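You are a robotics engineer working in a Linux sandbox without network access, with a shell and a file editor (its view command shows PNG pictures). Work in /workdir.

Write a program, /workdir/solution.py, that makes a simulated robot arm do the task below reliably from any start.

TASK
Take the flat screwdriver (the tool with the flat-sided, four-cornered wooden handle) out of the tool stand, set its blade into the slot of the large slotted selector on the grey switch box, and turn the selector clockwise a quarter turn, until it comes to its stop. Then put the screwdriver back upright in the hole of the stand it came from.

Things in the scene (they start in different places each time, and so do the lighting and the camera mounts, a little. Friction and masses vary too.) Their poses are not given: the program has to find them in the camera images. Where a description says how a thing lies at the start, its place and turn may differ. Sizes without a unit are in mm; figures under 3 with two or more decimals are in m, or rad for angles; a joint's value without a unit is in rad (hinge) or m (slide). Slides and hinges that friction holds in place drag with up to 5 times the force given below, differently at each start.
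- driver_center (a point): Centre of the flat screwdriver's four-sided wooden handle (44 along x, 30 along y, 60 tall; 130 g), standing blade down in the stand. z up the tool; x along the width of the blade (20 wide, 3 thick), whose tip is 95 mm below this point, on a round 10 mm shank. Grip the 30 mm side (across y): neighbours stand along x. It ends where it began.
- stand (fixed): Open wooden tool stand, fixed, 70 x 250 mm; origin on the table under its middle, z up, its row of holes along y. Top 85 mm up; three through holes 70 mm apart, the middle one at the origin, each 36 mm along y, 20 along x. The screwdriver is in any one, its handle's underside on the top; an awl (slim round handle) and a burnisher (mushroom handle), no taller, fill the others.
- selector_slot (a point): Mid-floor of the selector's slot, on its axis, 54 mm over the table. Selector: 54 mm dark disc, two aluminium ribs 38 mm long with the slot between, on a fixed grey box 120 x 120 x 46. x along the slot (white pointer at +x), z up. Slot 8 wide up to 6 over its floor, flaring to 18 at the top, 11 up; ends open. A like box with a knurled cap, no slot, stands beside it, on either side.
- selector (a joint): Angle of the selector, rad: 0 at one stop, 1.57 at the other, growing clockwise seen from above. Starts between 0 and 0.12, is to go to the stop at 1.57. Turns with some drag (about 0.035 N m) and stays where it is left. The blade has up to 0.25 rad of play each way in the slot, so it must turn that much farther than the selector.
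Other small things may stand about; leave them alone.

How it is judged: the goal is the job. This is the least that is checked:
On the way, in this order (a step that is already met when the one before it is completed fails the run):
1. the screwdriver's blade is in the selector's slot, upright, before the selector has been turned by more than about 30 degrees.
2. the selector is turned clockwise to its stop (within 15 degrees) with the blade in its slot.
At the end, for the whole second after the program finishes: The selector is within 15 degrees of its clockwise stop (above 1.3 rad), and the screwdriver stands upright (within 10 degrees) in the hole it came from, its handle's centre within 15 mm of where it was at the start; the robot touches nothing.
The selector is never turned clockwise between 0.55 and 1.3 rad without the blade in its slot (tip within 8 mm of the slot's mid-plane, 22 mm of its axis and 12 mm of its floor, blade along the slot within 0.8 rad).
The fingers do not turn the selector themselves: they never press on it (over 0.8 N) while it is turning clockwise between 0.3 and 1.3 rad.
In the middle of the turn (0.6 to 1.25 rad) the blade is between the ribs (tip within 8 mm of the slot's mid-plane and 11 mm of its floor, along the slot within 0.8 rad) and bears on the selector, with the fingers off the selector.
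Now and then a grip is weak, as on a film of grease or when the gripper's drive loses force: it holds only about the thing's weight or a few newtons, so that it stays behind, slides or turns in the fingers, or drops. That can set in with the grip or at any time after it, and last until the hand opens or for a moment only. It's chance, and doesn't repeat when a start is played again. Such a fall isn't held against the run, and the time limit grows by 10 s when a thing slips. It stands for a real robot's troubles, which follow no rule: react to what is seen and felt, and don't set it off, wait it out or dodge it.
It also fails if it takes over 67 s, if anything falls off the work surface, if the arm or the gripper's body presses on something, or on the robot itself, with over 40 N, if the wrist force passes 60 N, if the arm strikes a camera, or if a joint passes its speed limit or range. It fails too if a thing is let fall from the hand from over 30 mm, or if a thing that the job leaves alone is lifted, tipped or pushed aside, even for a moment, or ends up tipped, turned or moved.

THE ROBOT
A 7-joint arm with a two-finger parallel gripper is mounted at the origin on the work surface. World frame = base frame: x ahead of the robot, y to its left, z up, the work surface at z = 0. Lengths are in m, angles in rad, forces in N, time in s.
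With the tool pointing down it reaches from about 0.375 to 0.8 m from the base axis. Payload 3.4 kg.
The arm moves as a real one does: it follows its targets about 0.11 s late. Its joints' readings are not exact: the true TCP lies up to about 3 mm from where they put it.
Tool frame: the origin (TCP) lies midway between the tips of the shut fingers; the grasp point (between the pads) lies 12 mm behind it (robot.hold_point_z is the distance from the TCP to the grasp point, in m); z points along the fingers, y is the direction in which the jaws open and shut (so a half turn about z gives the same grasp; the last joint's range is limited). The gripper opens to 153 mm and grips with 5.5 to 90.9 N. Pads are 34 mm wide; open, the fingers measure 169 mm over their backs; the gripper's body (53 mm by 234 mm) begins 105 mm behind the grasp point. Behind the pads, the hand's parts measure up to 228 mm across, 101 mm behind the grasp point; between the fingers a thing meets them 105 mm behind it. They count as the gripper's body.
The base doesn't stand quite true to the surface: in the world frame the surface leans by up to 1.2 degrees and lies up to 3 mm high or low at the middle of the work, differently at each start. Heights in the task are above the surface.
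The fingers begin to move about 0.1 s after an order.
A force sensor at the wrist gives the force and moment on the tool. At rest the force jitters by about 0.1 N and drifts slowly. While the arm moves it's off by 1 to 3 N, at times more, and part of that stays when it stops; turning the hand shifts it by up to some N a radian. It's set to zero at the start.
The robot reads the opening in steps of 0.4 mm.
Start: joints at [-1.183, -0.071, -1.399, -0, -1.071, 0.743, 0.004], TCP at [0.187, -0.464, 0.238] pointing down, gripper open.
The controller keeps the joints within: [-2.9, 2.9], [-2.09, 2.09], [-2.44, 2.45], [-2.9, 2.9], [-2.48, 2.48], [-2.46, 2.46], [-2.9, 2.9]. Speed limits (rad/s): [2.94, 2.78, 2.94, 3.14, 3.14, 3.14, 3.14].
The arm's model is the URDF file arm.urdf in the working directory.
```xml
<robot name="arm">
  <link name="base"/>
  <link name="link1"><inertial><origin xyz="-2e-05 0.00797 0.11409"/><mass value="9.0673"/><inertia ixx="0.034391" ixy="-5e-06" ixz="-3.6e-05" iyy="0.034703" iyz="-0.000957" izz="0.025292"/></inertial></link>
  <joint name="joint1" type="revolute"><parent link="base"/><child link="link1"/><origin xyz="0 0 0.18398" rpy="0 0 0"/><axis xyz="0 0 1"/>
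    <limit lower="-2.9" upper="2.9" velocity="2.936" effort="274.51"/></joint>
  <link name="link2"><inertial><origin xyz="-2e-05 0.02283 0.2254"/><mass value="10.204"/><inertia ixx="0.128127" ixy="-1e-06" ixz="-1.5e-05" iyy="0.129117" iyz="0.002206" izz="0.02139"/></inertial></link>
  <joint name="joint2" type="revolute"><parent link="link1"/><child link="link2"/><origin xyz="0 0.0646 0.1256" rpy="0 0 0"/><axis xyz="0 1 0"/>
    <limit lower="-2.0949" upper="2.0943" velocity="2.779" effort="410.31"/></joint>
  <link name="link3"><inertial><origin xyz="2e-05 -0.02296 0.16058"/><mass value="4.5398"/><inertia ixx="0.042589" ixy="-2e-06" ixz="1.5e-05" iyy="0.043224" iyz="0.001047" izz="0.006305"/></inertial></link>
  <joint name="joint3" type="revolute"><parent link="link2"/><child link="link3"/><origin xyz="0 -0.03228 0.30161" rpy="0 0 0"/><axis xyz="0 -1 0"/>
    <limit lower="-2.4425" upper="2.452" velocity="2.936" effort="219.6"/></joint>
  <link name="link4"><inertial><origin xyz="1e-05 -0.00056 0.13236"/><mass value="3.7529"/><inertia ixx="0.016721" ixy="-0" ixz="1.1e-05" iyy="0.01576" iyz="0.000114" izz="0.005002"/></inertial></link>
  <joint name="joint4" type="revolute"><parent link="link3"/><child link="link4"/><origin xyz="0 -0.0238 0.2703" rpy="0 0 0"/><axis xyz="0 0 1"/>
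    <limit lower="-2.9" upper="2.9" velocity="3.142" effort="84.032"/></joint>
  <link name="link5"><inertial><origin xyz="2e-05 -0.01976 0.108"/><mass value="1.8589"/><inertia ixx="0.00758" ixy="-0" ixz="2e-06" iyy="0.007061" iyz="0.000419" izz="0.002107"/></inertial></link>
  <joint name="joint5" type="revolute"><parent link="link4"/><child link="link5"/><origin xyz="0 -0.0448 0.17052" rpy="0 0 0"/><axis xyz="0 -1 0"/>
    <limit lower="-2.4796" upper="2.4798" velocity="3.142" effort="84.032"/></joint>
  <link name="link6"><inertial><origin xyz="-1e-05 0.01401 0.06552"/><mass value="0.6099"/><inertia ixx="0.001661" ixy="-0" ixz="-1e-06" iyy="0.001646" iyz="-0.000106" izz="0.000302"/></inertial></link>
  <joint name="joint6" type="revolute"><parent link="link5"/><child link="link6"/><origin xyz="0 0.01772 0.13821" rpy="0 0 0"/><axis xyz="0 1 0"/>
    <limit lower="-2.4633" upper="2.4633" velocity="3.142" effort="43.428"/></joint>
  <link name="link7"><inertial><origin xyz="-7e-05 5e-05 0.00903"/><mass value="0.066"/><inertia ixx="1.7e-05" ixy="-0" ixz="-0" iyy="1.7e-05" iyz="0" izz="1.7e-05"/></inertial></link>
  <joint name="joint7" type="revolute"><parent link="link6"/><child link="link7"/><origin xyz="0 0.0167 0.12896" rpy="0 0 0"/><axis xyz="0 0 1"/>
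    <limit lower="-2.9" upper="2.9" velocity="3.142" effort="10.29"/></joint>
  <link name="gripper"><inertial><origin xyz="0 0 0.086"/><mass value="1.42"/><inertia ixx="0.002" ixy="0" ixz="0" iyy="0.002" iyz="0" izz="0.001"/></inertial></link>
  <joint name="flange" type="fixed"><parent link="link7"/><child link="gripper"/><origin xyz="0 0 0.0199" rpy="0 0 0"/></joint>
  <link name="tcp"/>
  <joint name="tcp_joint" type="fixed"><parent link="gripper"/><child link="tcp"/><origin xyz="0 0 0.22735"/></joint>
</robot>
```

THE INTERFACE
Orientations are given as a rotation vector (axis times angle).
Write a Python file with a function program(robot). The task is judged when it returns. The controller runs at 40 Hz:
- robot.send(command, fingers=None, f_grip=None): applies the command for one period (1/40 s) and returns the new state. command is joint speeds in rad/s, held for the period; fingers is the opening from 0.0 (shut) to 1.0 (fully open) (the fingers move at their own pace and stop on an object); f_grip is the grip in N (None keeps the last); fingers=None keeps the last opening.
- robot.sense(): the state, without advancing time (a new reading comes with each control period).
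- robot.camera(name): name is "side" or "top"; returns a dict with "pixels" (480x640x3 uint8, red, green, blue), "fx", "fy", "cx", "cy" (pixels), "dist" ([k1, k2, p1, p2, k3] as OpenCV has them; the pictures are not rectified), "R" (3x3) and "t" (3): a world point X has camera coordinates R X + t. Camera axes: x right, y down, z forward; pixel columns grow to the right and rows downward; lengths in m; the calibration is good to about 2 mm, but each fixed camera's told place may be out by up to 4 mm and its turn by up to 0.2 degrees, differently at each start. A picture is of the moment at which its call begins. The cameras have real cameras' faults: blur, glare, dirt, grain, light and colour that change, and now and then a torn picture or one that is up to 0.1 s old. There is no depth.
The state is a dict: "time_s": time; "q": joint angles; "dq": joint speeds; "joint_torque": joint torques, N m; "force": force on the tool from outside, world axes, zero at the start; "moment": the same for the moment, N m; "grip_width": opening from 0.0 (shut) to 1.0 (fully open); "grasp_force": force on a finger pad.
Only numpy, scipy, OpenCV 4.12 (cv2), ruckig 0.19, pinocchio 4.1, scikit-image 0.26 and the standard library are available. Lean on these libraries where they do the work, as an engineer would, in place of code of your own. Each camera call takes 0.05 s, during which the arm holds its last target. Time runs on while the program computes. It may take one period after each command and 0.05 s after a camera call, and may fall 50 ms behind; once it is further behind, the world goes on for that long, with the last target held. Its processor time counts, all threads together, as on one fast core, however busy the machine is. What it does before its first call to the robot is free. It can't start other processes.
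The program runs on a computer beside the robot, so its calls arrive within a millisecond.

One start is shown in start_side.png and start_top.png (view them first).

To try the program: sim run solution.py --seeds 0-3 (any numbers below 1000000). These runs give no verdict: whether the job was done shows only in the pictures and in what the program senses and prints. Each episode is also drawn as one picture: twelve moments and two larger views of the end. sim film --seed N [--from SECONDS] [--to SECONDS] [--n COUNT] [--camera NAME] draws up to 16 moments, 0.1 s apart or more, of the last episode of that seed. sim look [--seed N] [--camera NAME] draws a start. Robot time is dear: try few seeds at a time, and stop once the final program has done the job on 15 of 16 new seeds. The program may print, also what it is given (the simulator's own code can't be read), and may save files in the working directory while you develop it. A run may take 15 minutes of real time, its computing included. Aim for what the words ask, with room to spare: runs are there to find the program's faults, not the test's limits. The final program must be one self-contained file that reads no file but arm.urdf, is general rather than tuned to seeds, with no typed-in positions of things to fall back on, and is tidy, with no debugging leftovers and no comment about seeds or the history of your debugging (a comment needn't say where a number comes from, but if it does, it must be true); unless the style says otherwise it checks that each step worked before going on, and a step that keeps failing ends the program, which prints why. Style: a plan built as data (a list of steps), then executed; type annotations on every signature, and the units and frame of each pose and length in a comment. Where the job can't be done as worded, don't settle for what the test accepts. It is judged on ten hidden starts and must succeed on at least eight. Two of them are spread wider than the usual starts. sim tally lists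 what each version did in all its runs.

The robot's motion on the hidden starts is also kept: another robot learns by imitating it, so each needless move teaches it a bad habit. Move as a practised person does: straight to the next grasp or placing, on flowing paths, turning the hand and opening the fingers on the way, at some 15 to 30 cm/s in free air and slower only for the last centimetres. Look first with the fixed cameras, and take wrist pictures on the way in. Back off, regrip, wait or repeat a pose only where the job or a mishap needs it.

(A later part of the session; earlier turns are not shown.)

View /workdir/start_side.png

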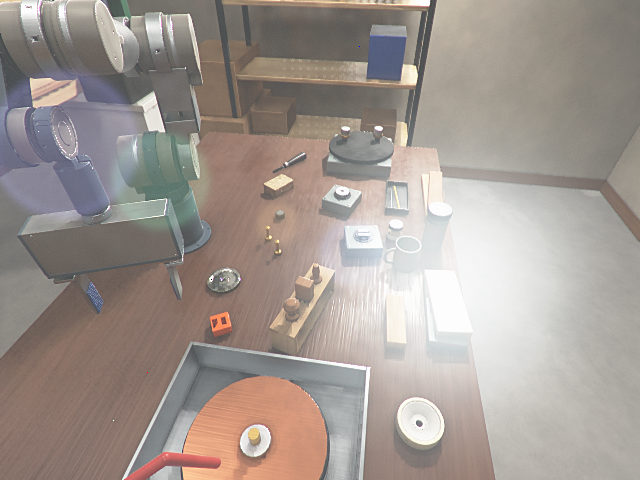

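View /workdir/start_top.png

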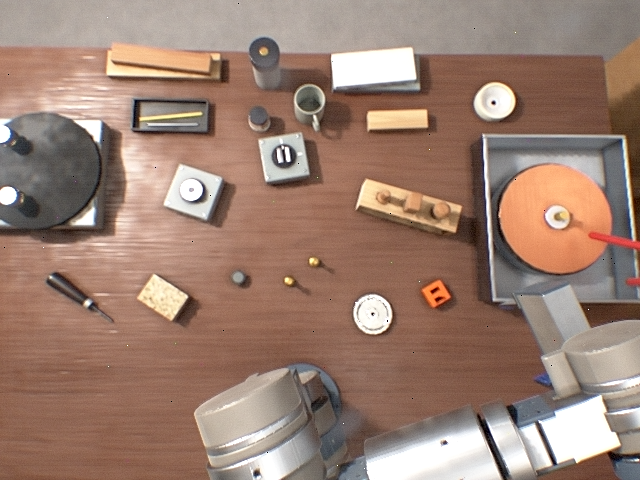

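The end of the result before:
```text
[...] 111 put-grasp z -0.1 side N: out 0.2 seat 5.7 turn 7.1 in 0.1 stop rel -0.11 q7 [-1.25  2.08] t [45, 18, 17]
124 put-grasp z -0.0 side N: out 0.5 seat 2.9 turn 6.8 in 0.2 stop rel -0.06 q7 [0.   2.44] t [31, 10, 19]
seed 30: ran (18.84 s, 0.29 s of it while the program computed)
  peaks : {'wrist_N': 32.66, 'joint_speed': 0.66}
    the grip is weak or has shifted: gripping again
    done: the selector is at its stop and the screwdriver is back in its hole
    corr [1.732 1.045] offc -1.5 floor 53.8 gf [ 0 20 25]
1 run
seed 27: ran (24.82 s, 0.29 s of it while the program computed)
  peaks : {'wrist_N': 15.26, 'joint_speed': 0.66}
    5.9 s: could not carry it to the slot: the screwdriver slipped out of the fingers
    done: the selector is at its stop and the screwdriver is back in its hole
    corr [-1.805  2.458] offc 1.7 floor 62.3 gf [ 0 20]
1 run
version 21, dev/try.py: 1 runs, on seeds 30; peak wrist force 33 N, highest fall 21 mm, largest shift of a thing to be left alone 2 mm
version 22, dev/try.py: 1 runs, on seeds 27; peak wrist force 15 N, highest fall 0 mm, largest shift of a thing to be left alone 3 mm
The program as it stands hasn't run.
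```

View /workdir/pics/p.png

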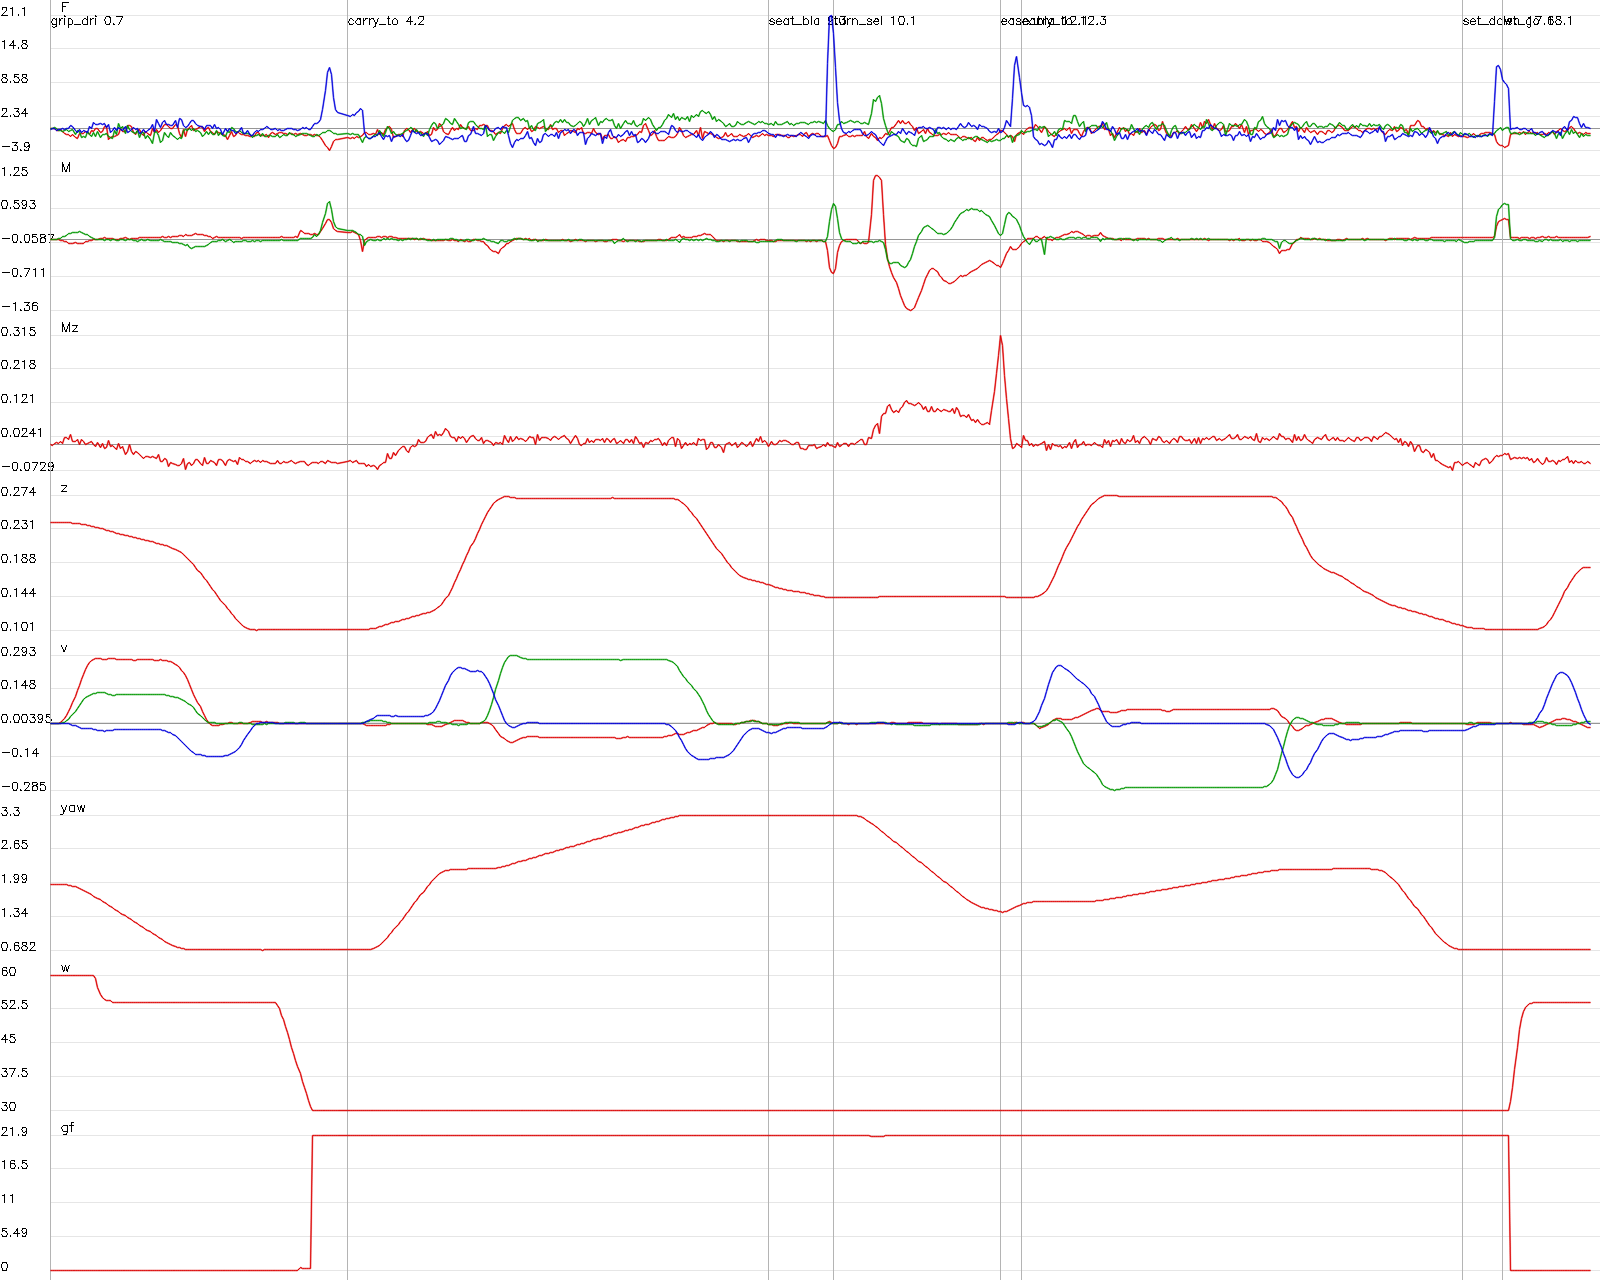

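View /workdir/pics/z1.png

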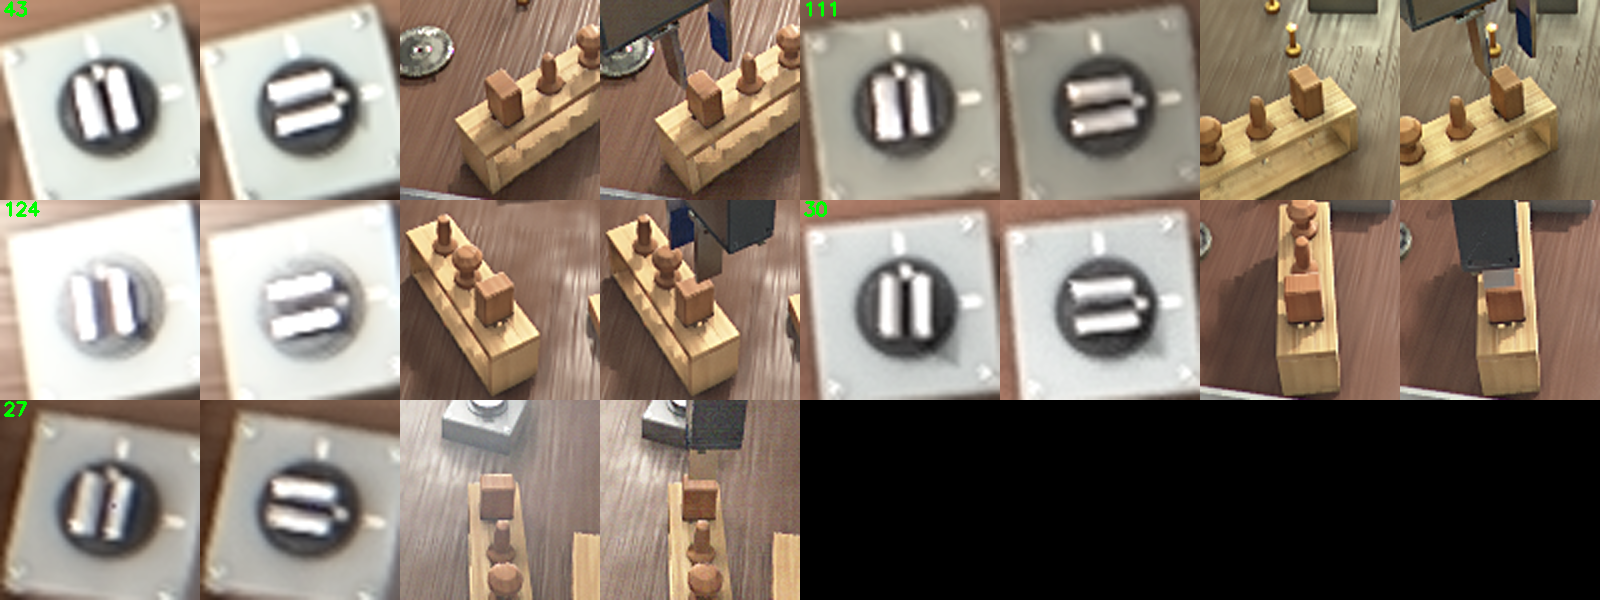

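```bash
cd /workdir; awk 'length>100' solution.py; for r in 6000-6007 6008-6015; do sim run solution.py --seeds $r | grep -v -e drawn -e printed: | sed 's/(forces smoothed.*limit)//'; done; sim tally | tail -4
python - <<'E'
import cv2,glob,numpy as np,os
for k,r in enumerate((range(6000,6008),range(6008,6016))):
    A=[]
    for s in r:
        im=cv2.imread(max(glob.glob(f'pics/film_*_{s}.png'),key=os.path.getmtime))
        a=cv2.resize(im[815:965,120:345],(480,320),interpolation=cv2.INTER_CUBIC); b=cv2.resize(im[850:1020,820:990],(320,320),interpolation=cv2.INTER_CUBIC)
        x=np.hstack([a,b]); cv2.putText(x,str(s),(3,18),0,.6,(0,255,0),2); A.append(x)
    cv2.imwrite(f'pics/e{k}.png',np.vstack([np.hstack(A[i:i+2]) for i in range(0,8,2)]))
E
```

View /workdir/pics/e0.png

View /workdir/pics/e1.png

```text
seed 6000: ran (20.85 s, 0.3 s of it while the program computed)
  peaks : {'wrist_N': 14.62, 'joint_speed': 0.66}
    done: the selector is at its stop and the screwdriver is back in its hole
seed 6001: ran (19.43 s, 0.28 s of it while the program computed)
  peaks : {'wrist_N': 14.56, 'joint_speed': 0.66}
    done: the selector is at its stop and the screwdriver is back in its hole
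seed 6002: ran (18.04 s, 0.29 s of it while the program computed)
  peaks : {'wrist_N': 18.75, 'joint_speed': 0.66}
    done: the selector is at its stop and the screwdriver is back in its hole
seed 6003: ran (18.97 s, 0.3 s of it while the program computed)
  peaks : {'wrist_N': 20.92, 'joint_speed': 0.66}
    done: the selector is at its stop and the screwdriver is back in its hole
seed 6004: ran (17.78 s, 0.31 s of it while the program computed)
  peaks : {'wrist_N': 19.67, 'joint_speed': 0.66}
    done: the selector is at its stop and the screwdriver is back in its hole
seed 6005: ran (18.24 s, 0.29 s of it while the program computed)
  peaks : {'wrist_N': 16.27, 'joint_speed': 0.66}
    done: the selector is at its stop and the screwdriver is back in its hole
seed 6006: ran (20.8 s, 0.3 s of it while the program computed)
  peaks : {'wrist_N': 21.33, 'joint_speed': 0.66}
    done: the selector is at its stop and the screwdriver is back in its hole
seed 6007: ran (18.63 s, 0.28 s of it while the program computed)
  peaks : {'wrist_N': 18.98, 'joint_speed': 0.66}
    done: the selector is at its stop and the screwdriver is back in its hole
8 run
seed 6008: ran (20.72 s, 0.29 s of it while the program computed)
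  peaks : {'wrist_N': 17.21, 'joint_speed': 0.66}
    done: the selector is at its stop and the screwdriver is back in its hole
seed 6009: ran (18.42 s, 0.29 s of it while the program computed)
  peaks : {'wrist_N': 18.58, 'joint_speed': 0.66}
    done: the selector is at its stop and the screwdriver is back in its hole
seed 6010: ran (18.28 s, 0.28 s of it while the program computed)
  peaks : {'wrist_N': 17.2, 'joint_speed': 0.66}
    done: the selector is at its stop and the screwdriver is back in its hole
seed 6011: ran (18.22 s, 0.27 s of it while the program computed)
  peaks : {'wrist_N': 23.99, 'joint_speed': 0.66}
    done: the selector is at its stop and the screwdriver is back in its hole
seed 6012: ran (20.12 s, 0.29 s of it while the program computed)
  peaks : {'wrist_N': 19.98, 'joint_speed': 0.66}
    done: the selector is at its stop and the screwdriver is back in its hole
seed 6013: ran (20.13 s, 0.28 s of it while the program computed)
  peaks : {'wrist_N': 18.8, 'joint_speed': 0.66}
    done: the selector is at its stop and the screwdriver is back in its hole
seed 6014: ran (19.52 s, 0.29 s of it while the program computed)
  peaks : {'wrist_N': 18.78, 'joint_speed': 0.66}
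    done: the selector is at its stop and the screwdriver is back in its hole
seed 6015: ran (18.71 s, 0.28 s of it while the program computed)
  peaks : {'wrist_N': 19.75, 'joint_speed': 0.67}
    done: the selector is at its stop and the screwdriver is back in its hole
8 run
version 20, dev/try.py: 3 runs, on seeds 43,111,124; peak wrist force 22 N, highest fall 0 mm, largest shift of a thing to be left alone 1 mm
version 21, dev/try.py: 1 runs, on seeds 30; peak wrist force 33 N, highest fall 21 mm, largest shift of a thing to be left alone 2 mm
version 22, dev/try.py: 1 runs, on seeds 27; peak wrist force 15 N, highest fall 0 mm, largest shift of a thing to be left alone 3 mm
version 23, solution.py as it stands: 16 runs, on seeds 6000-6015; peak wrist force 24 N, highest fall 0 mm, largest shift of a thing to be left alone 2 mm
```

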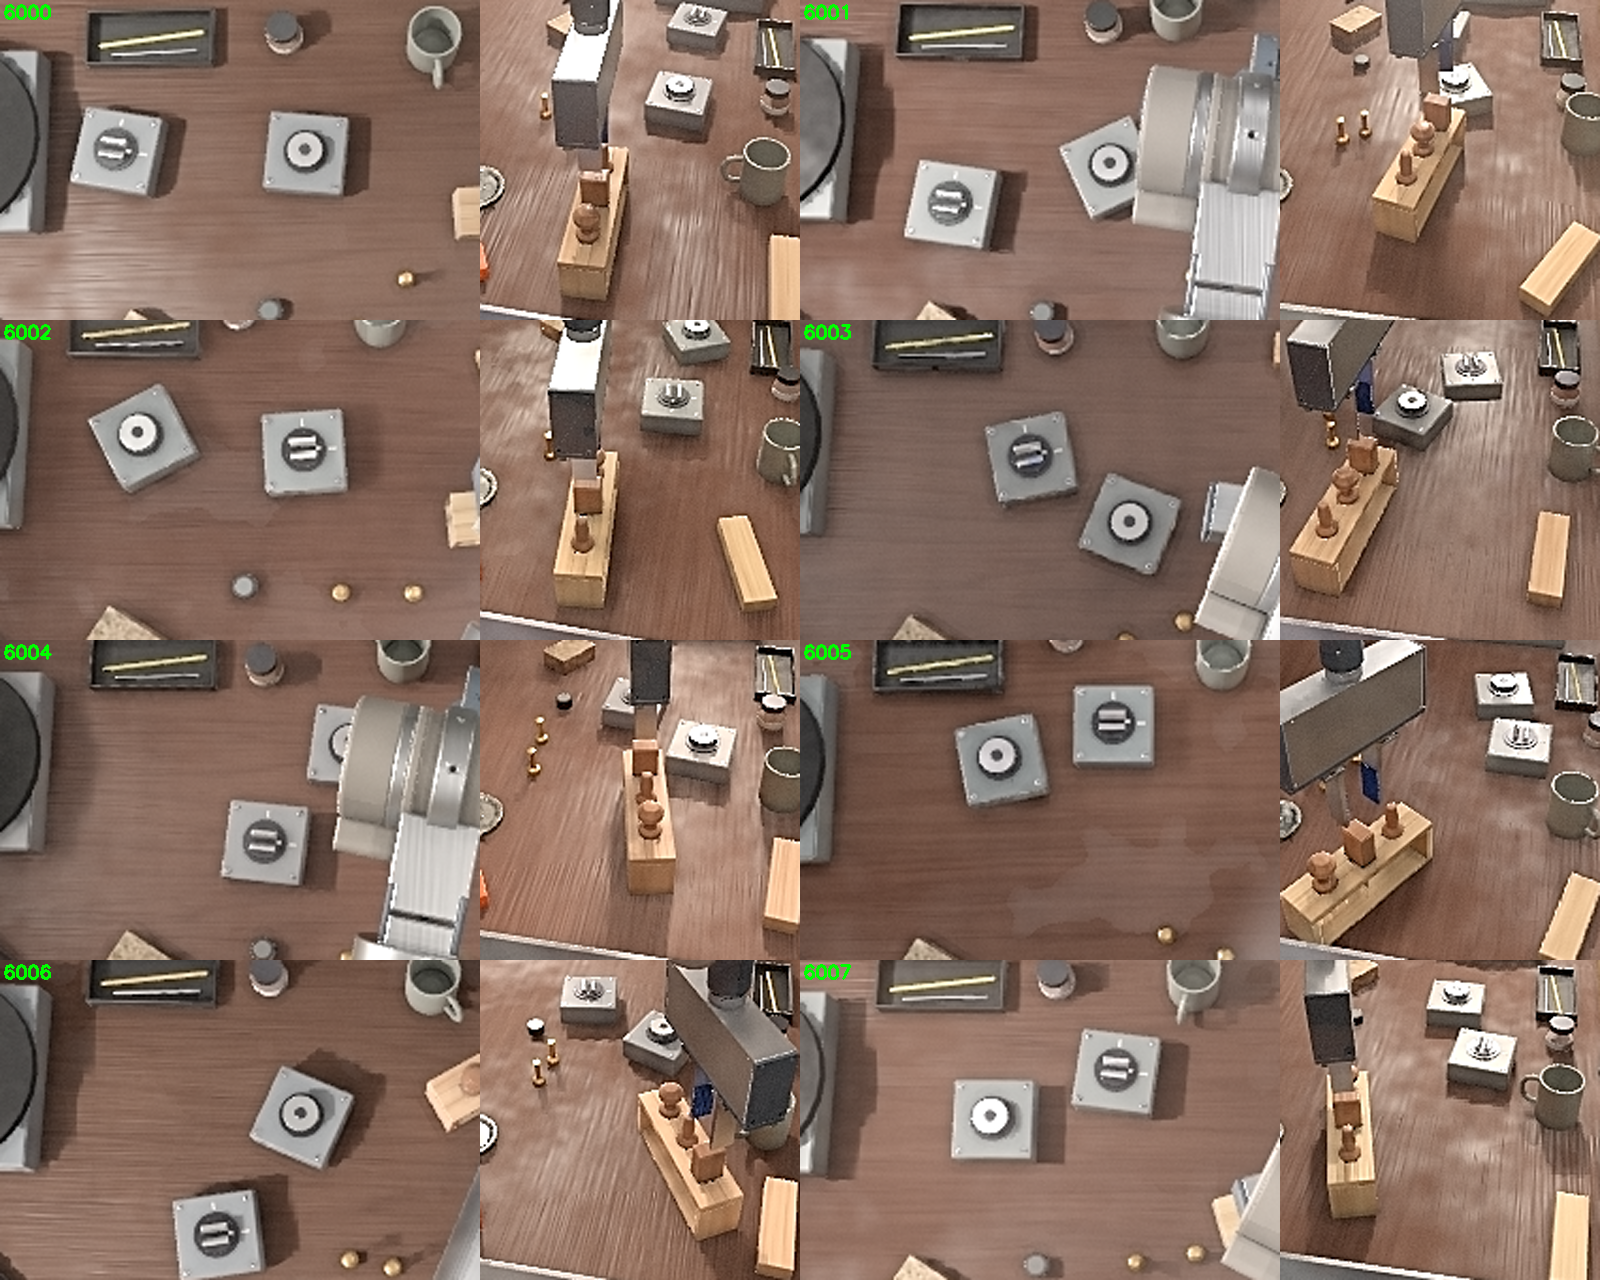

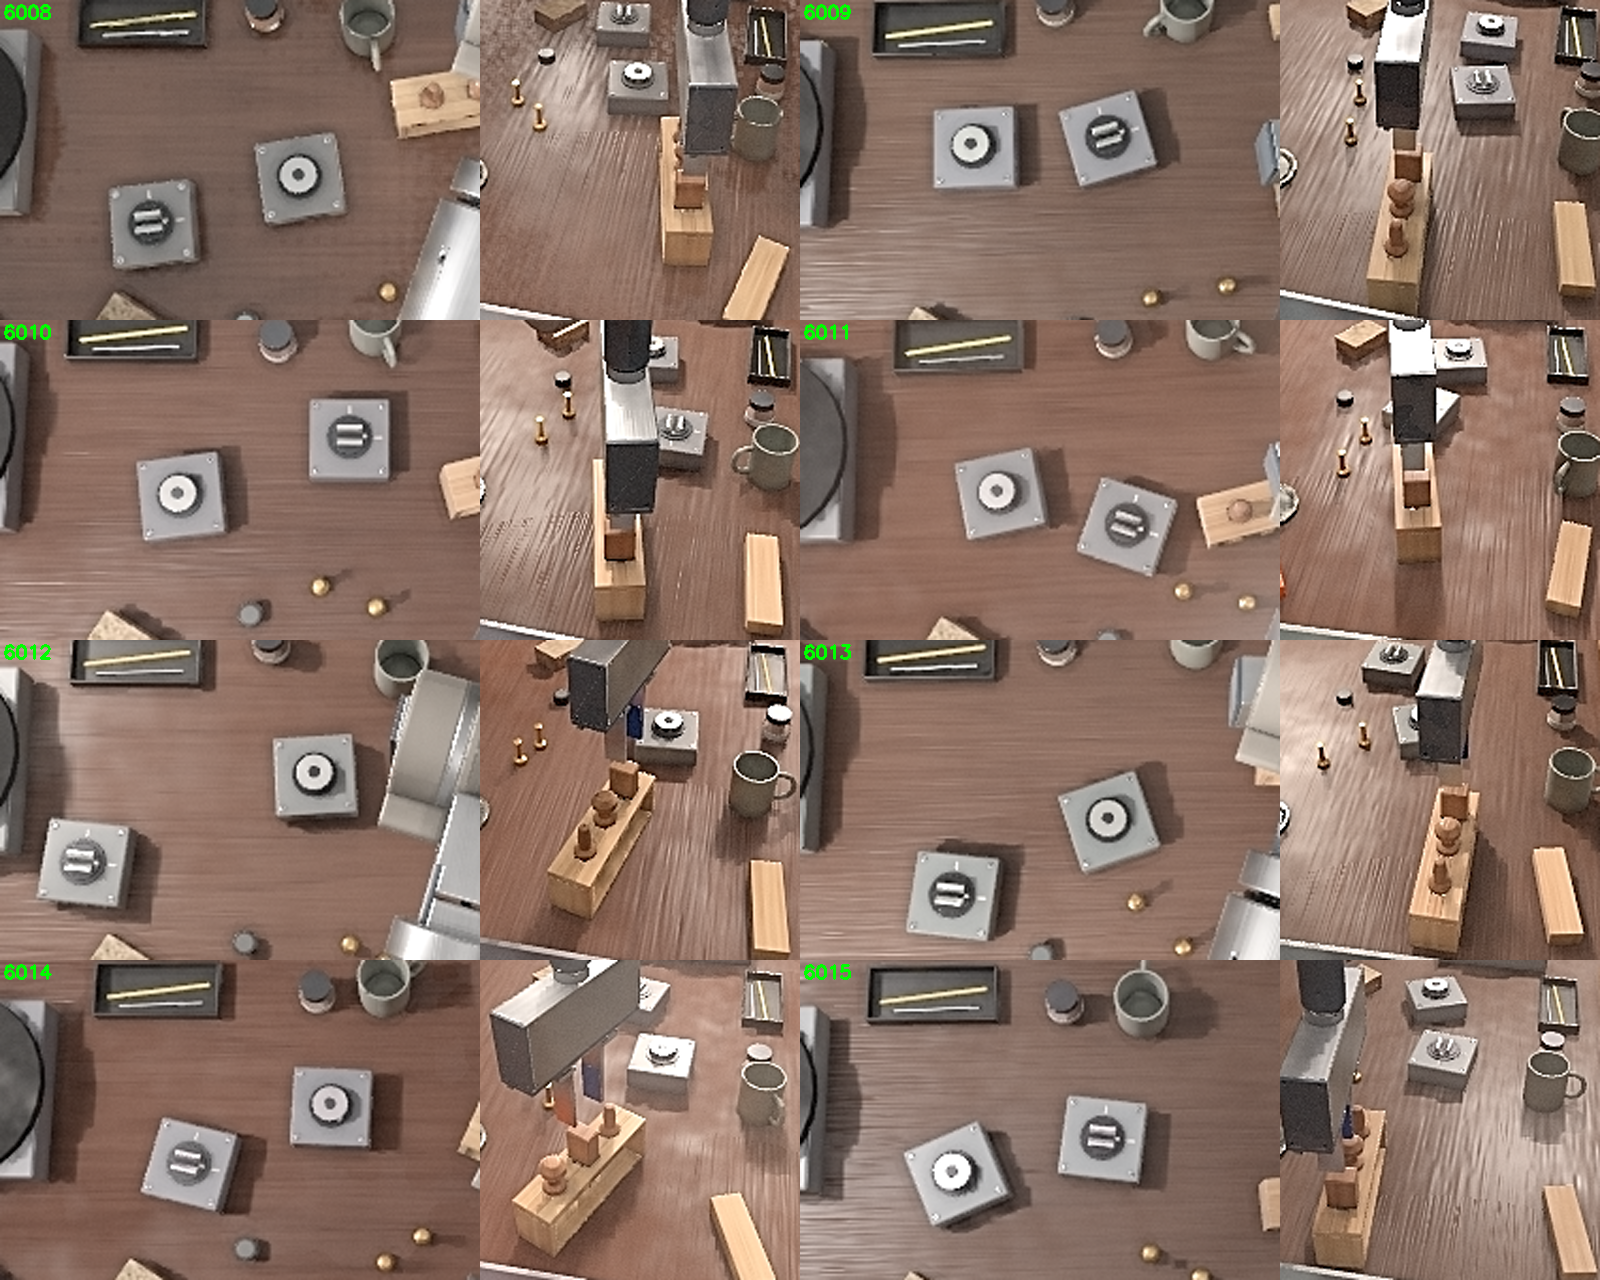

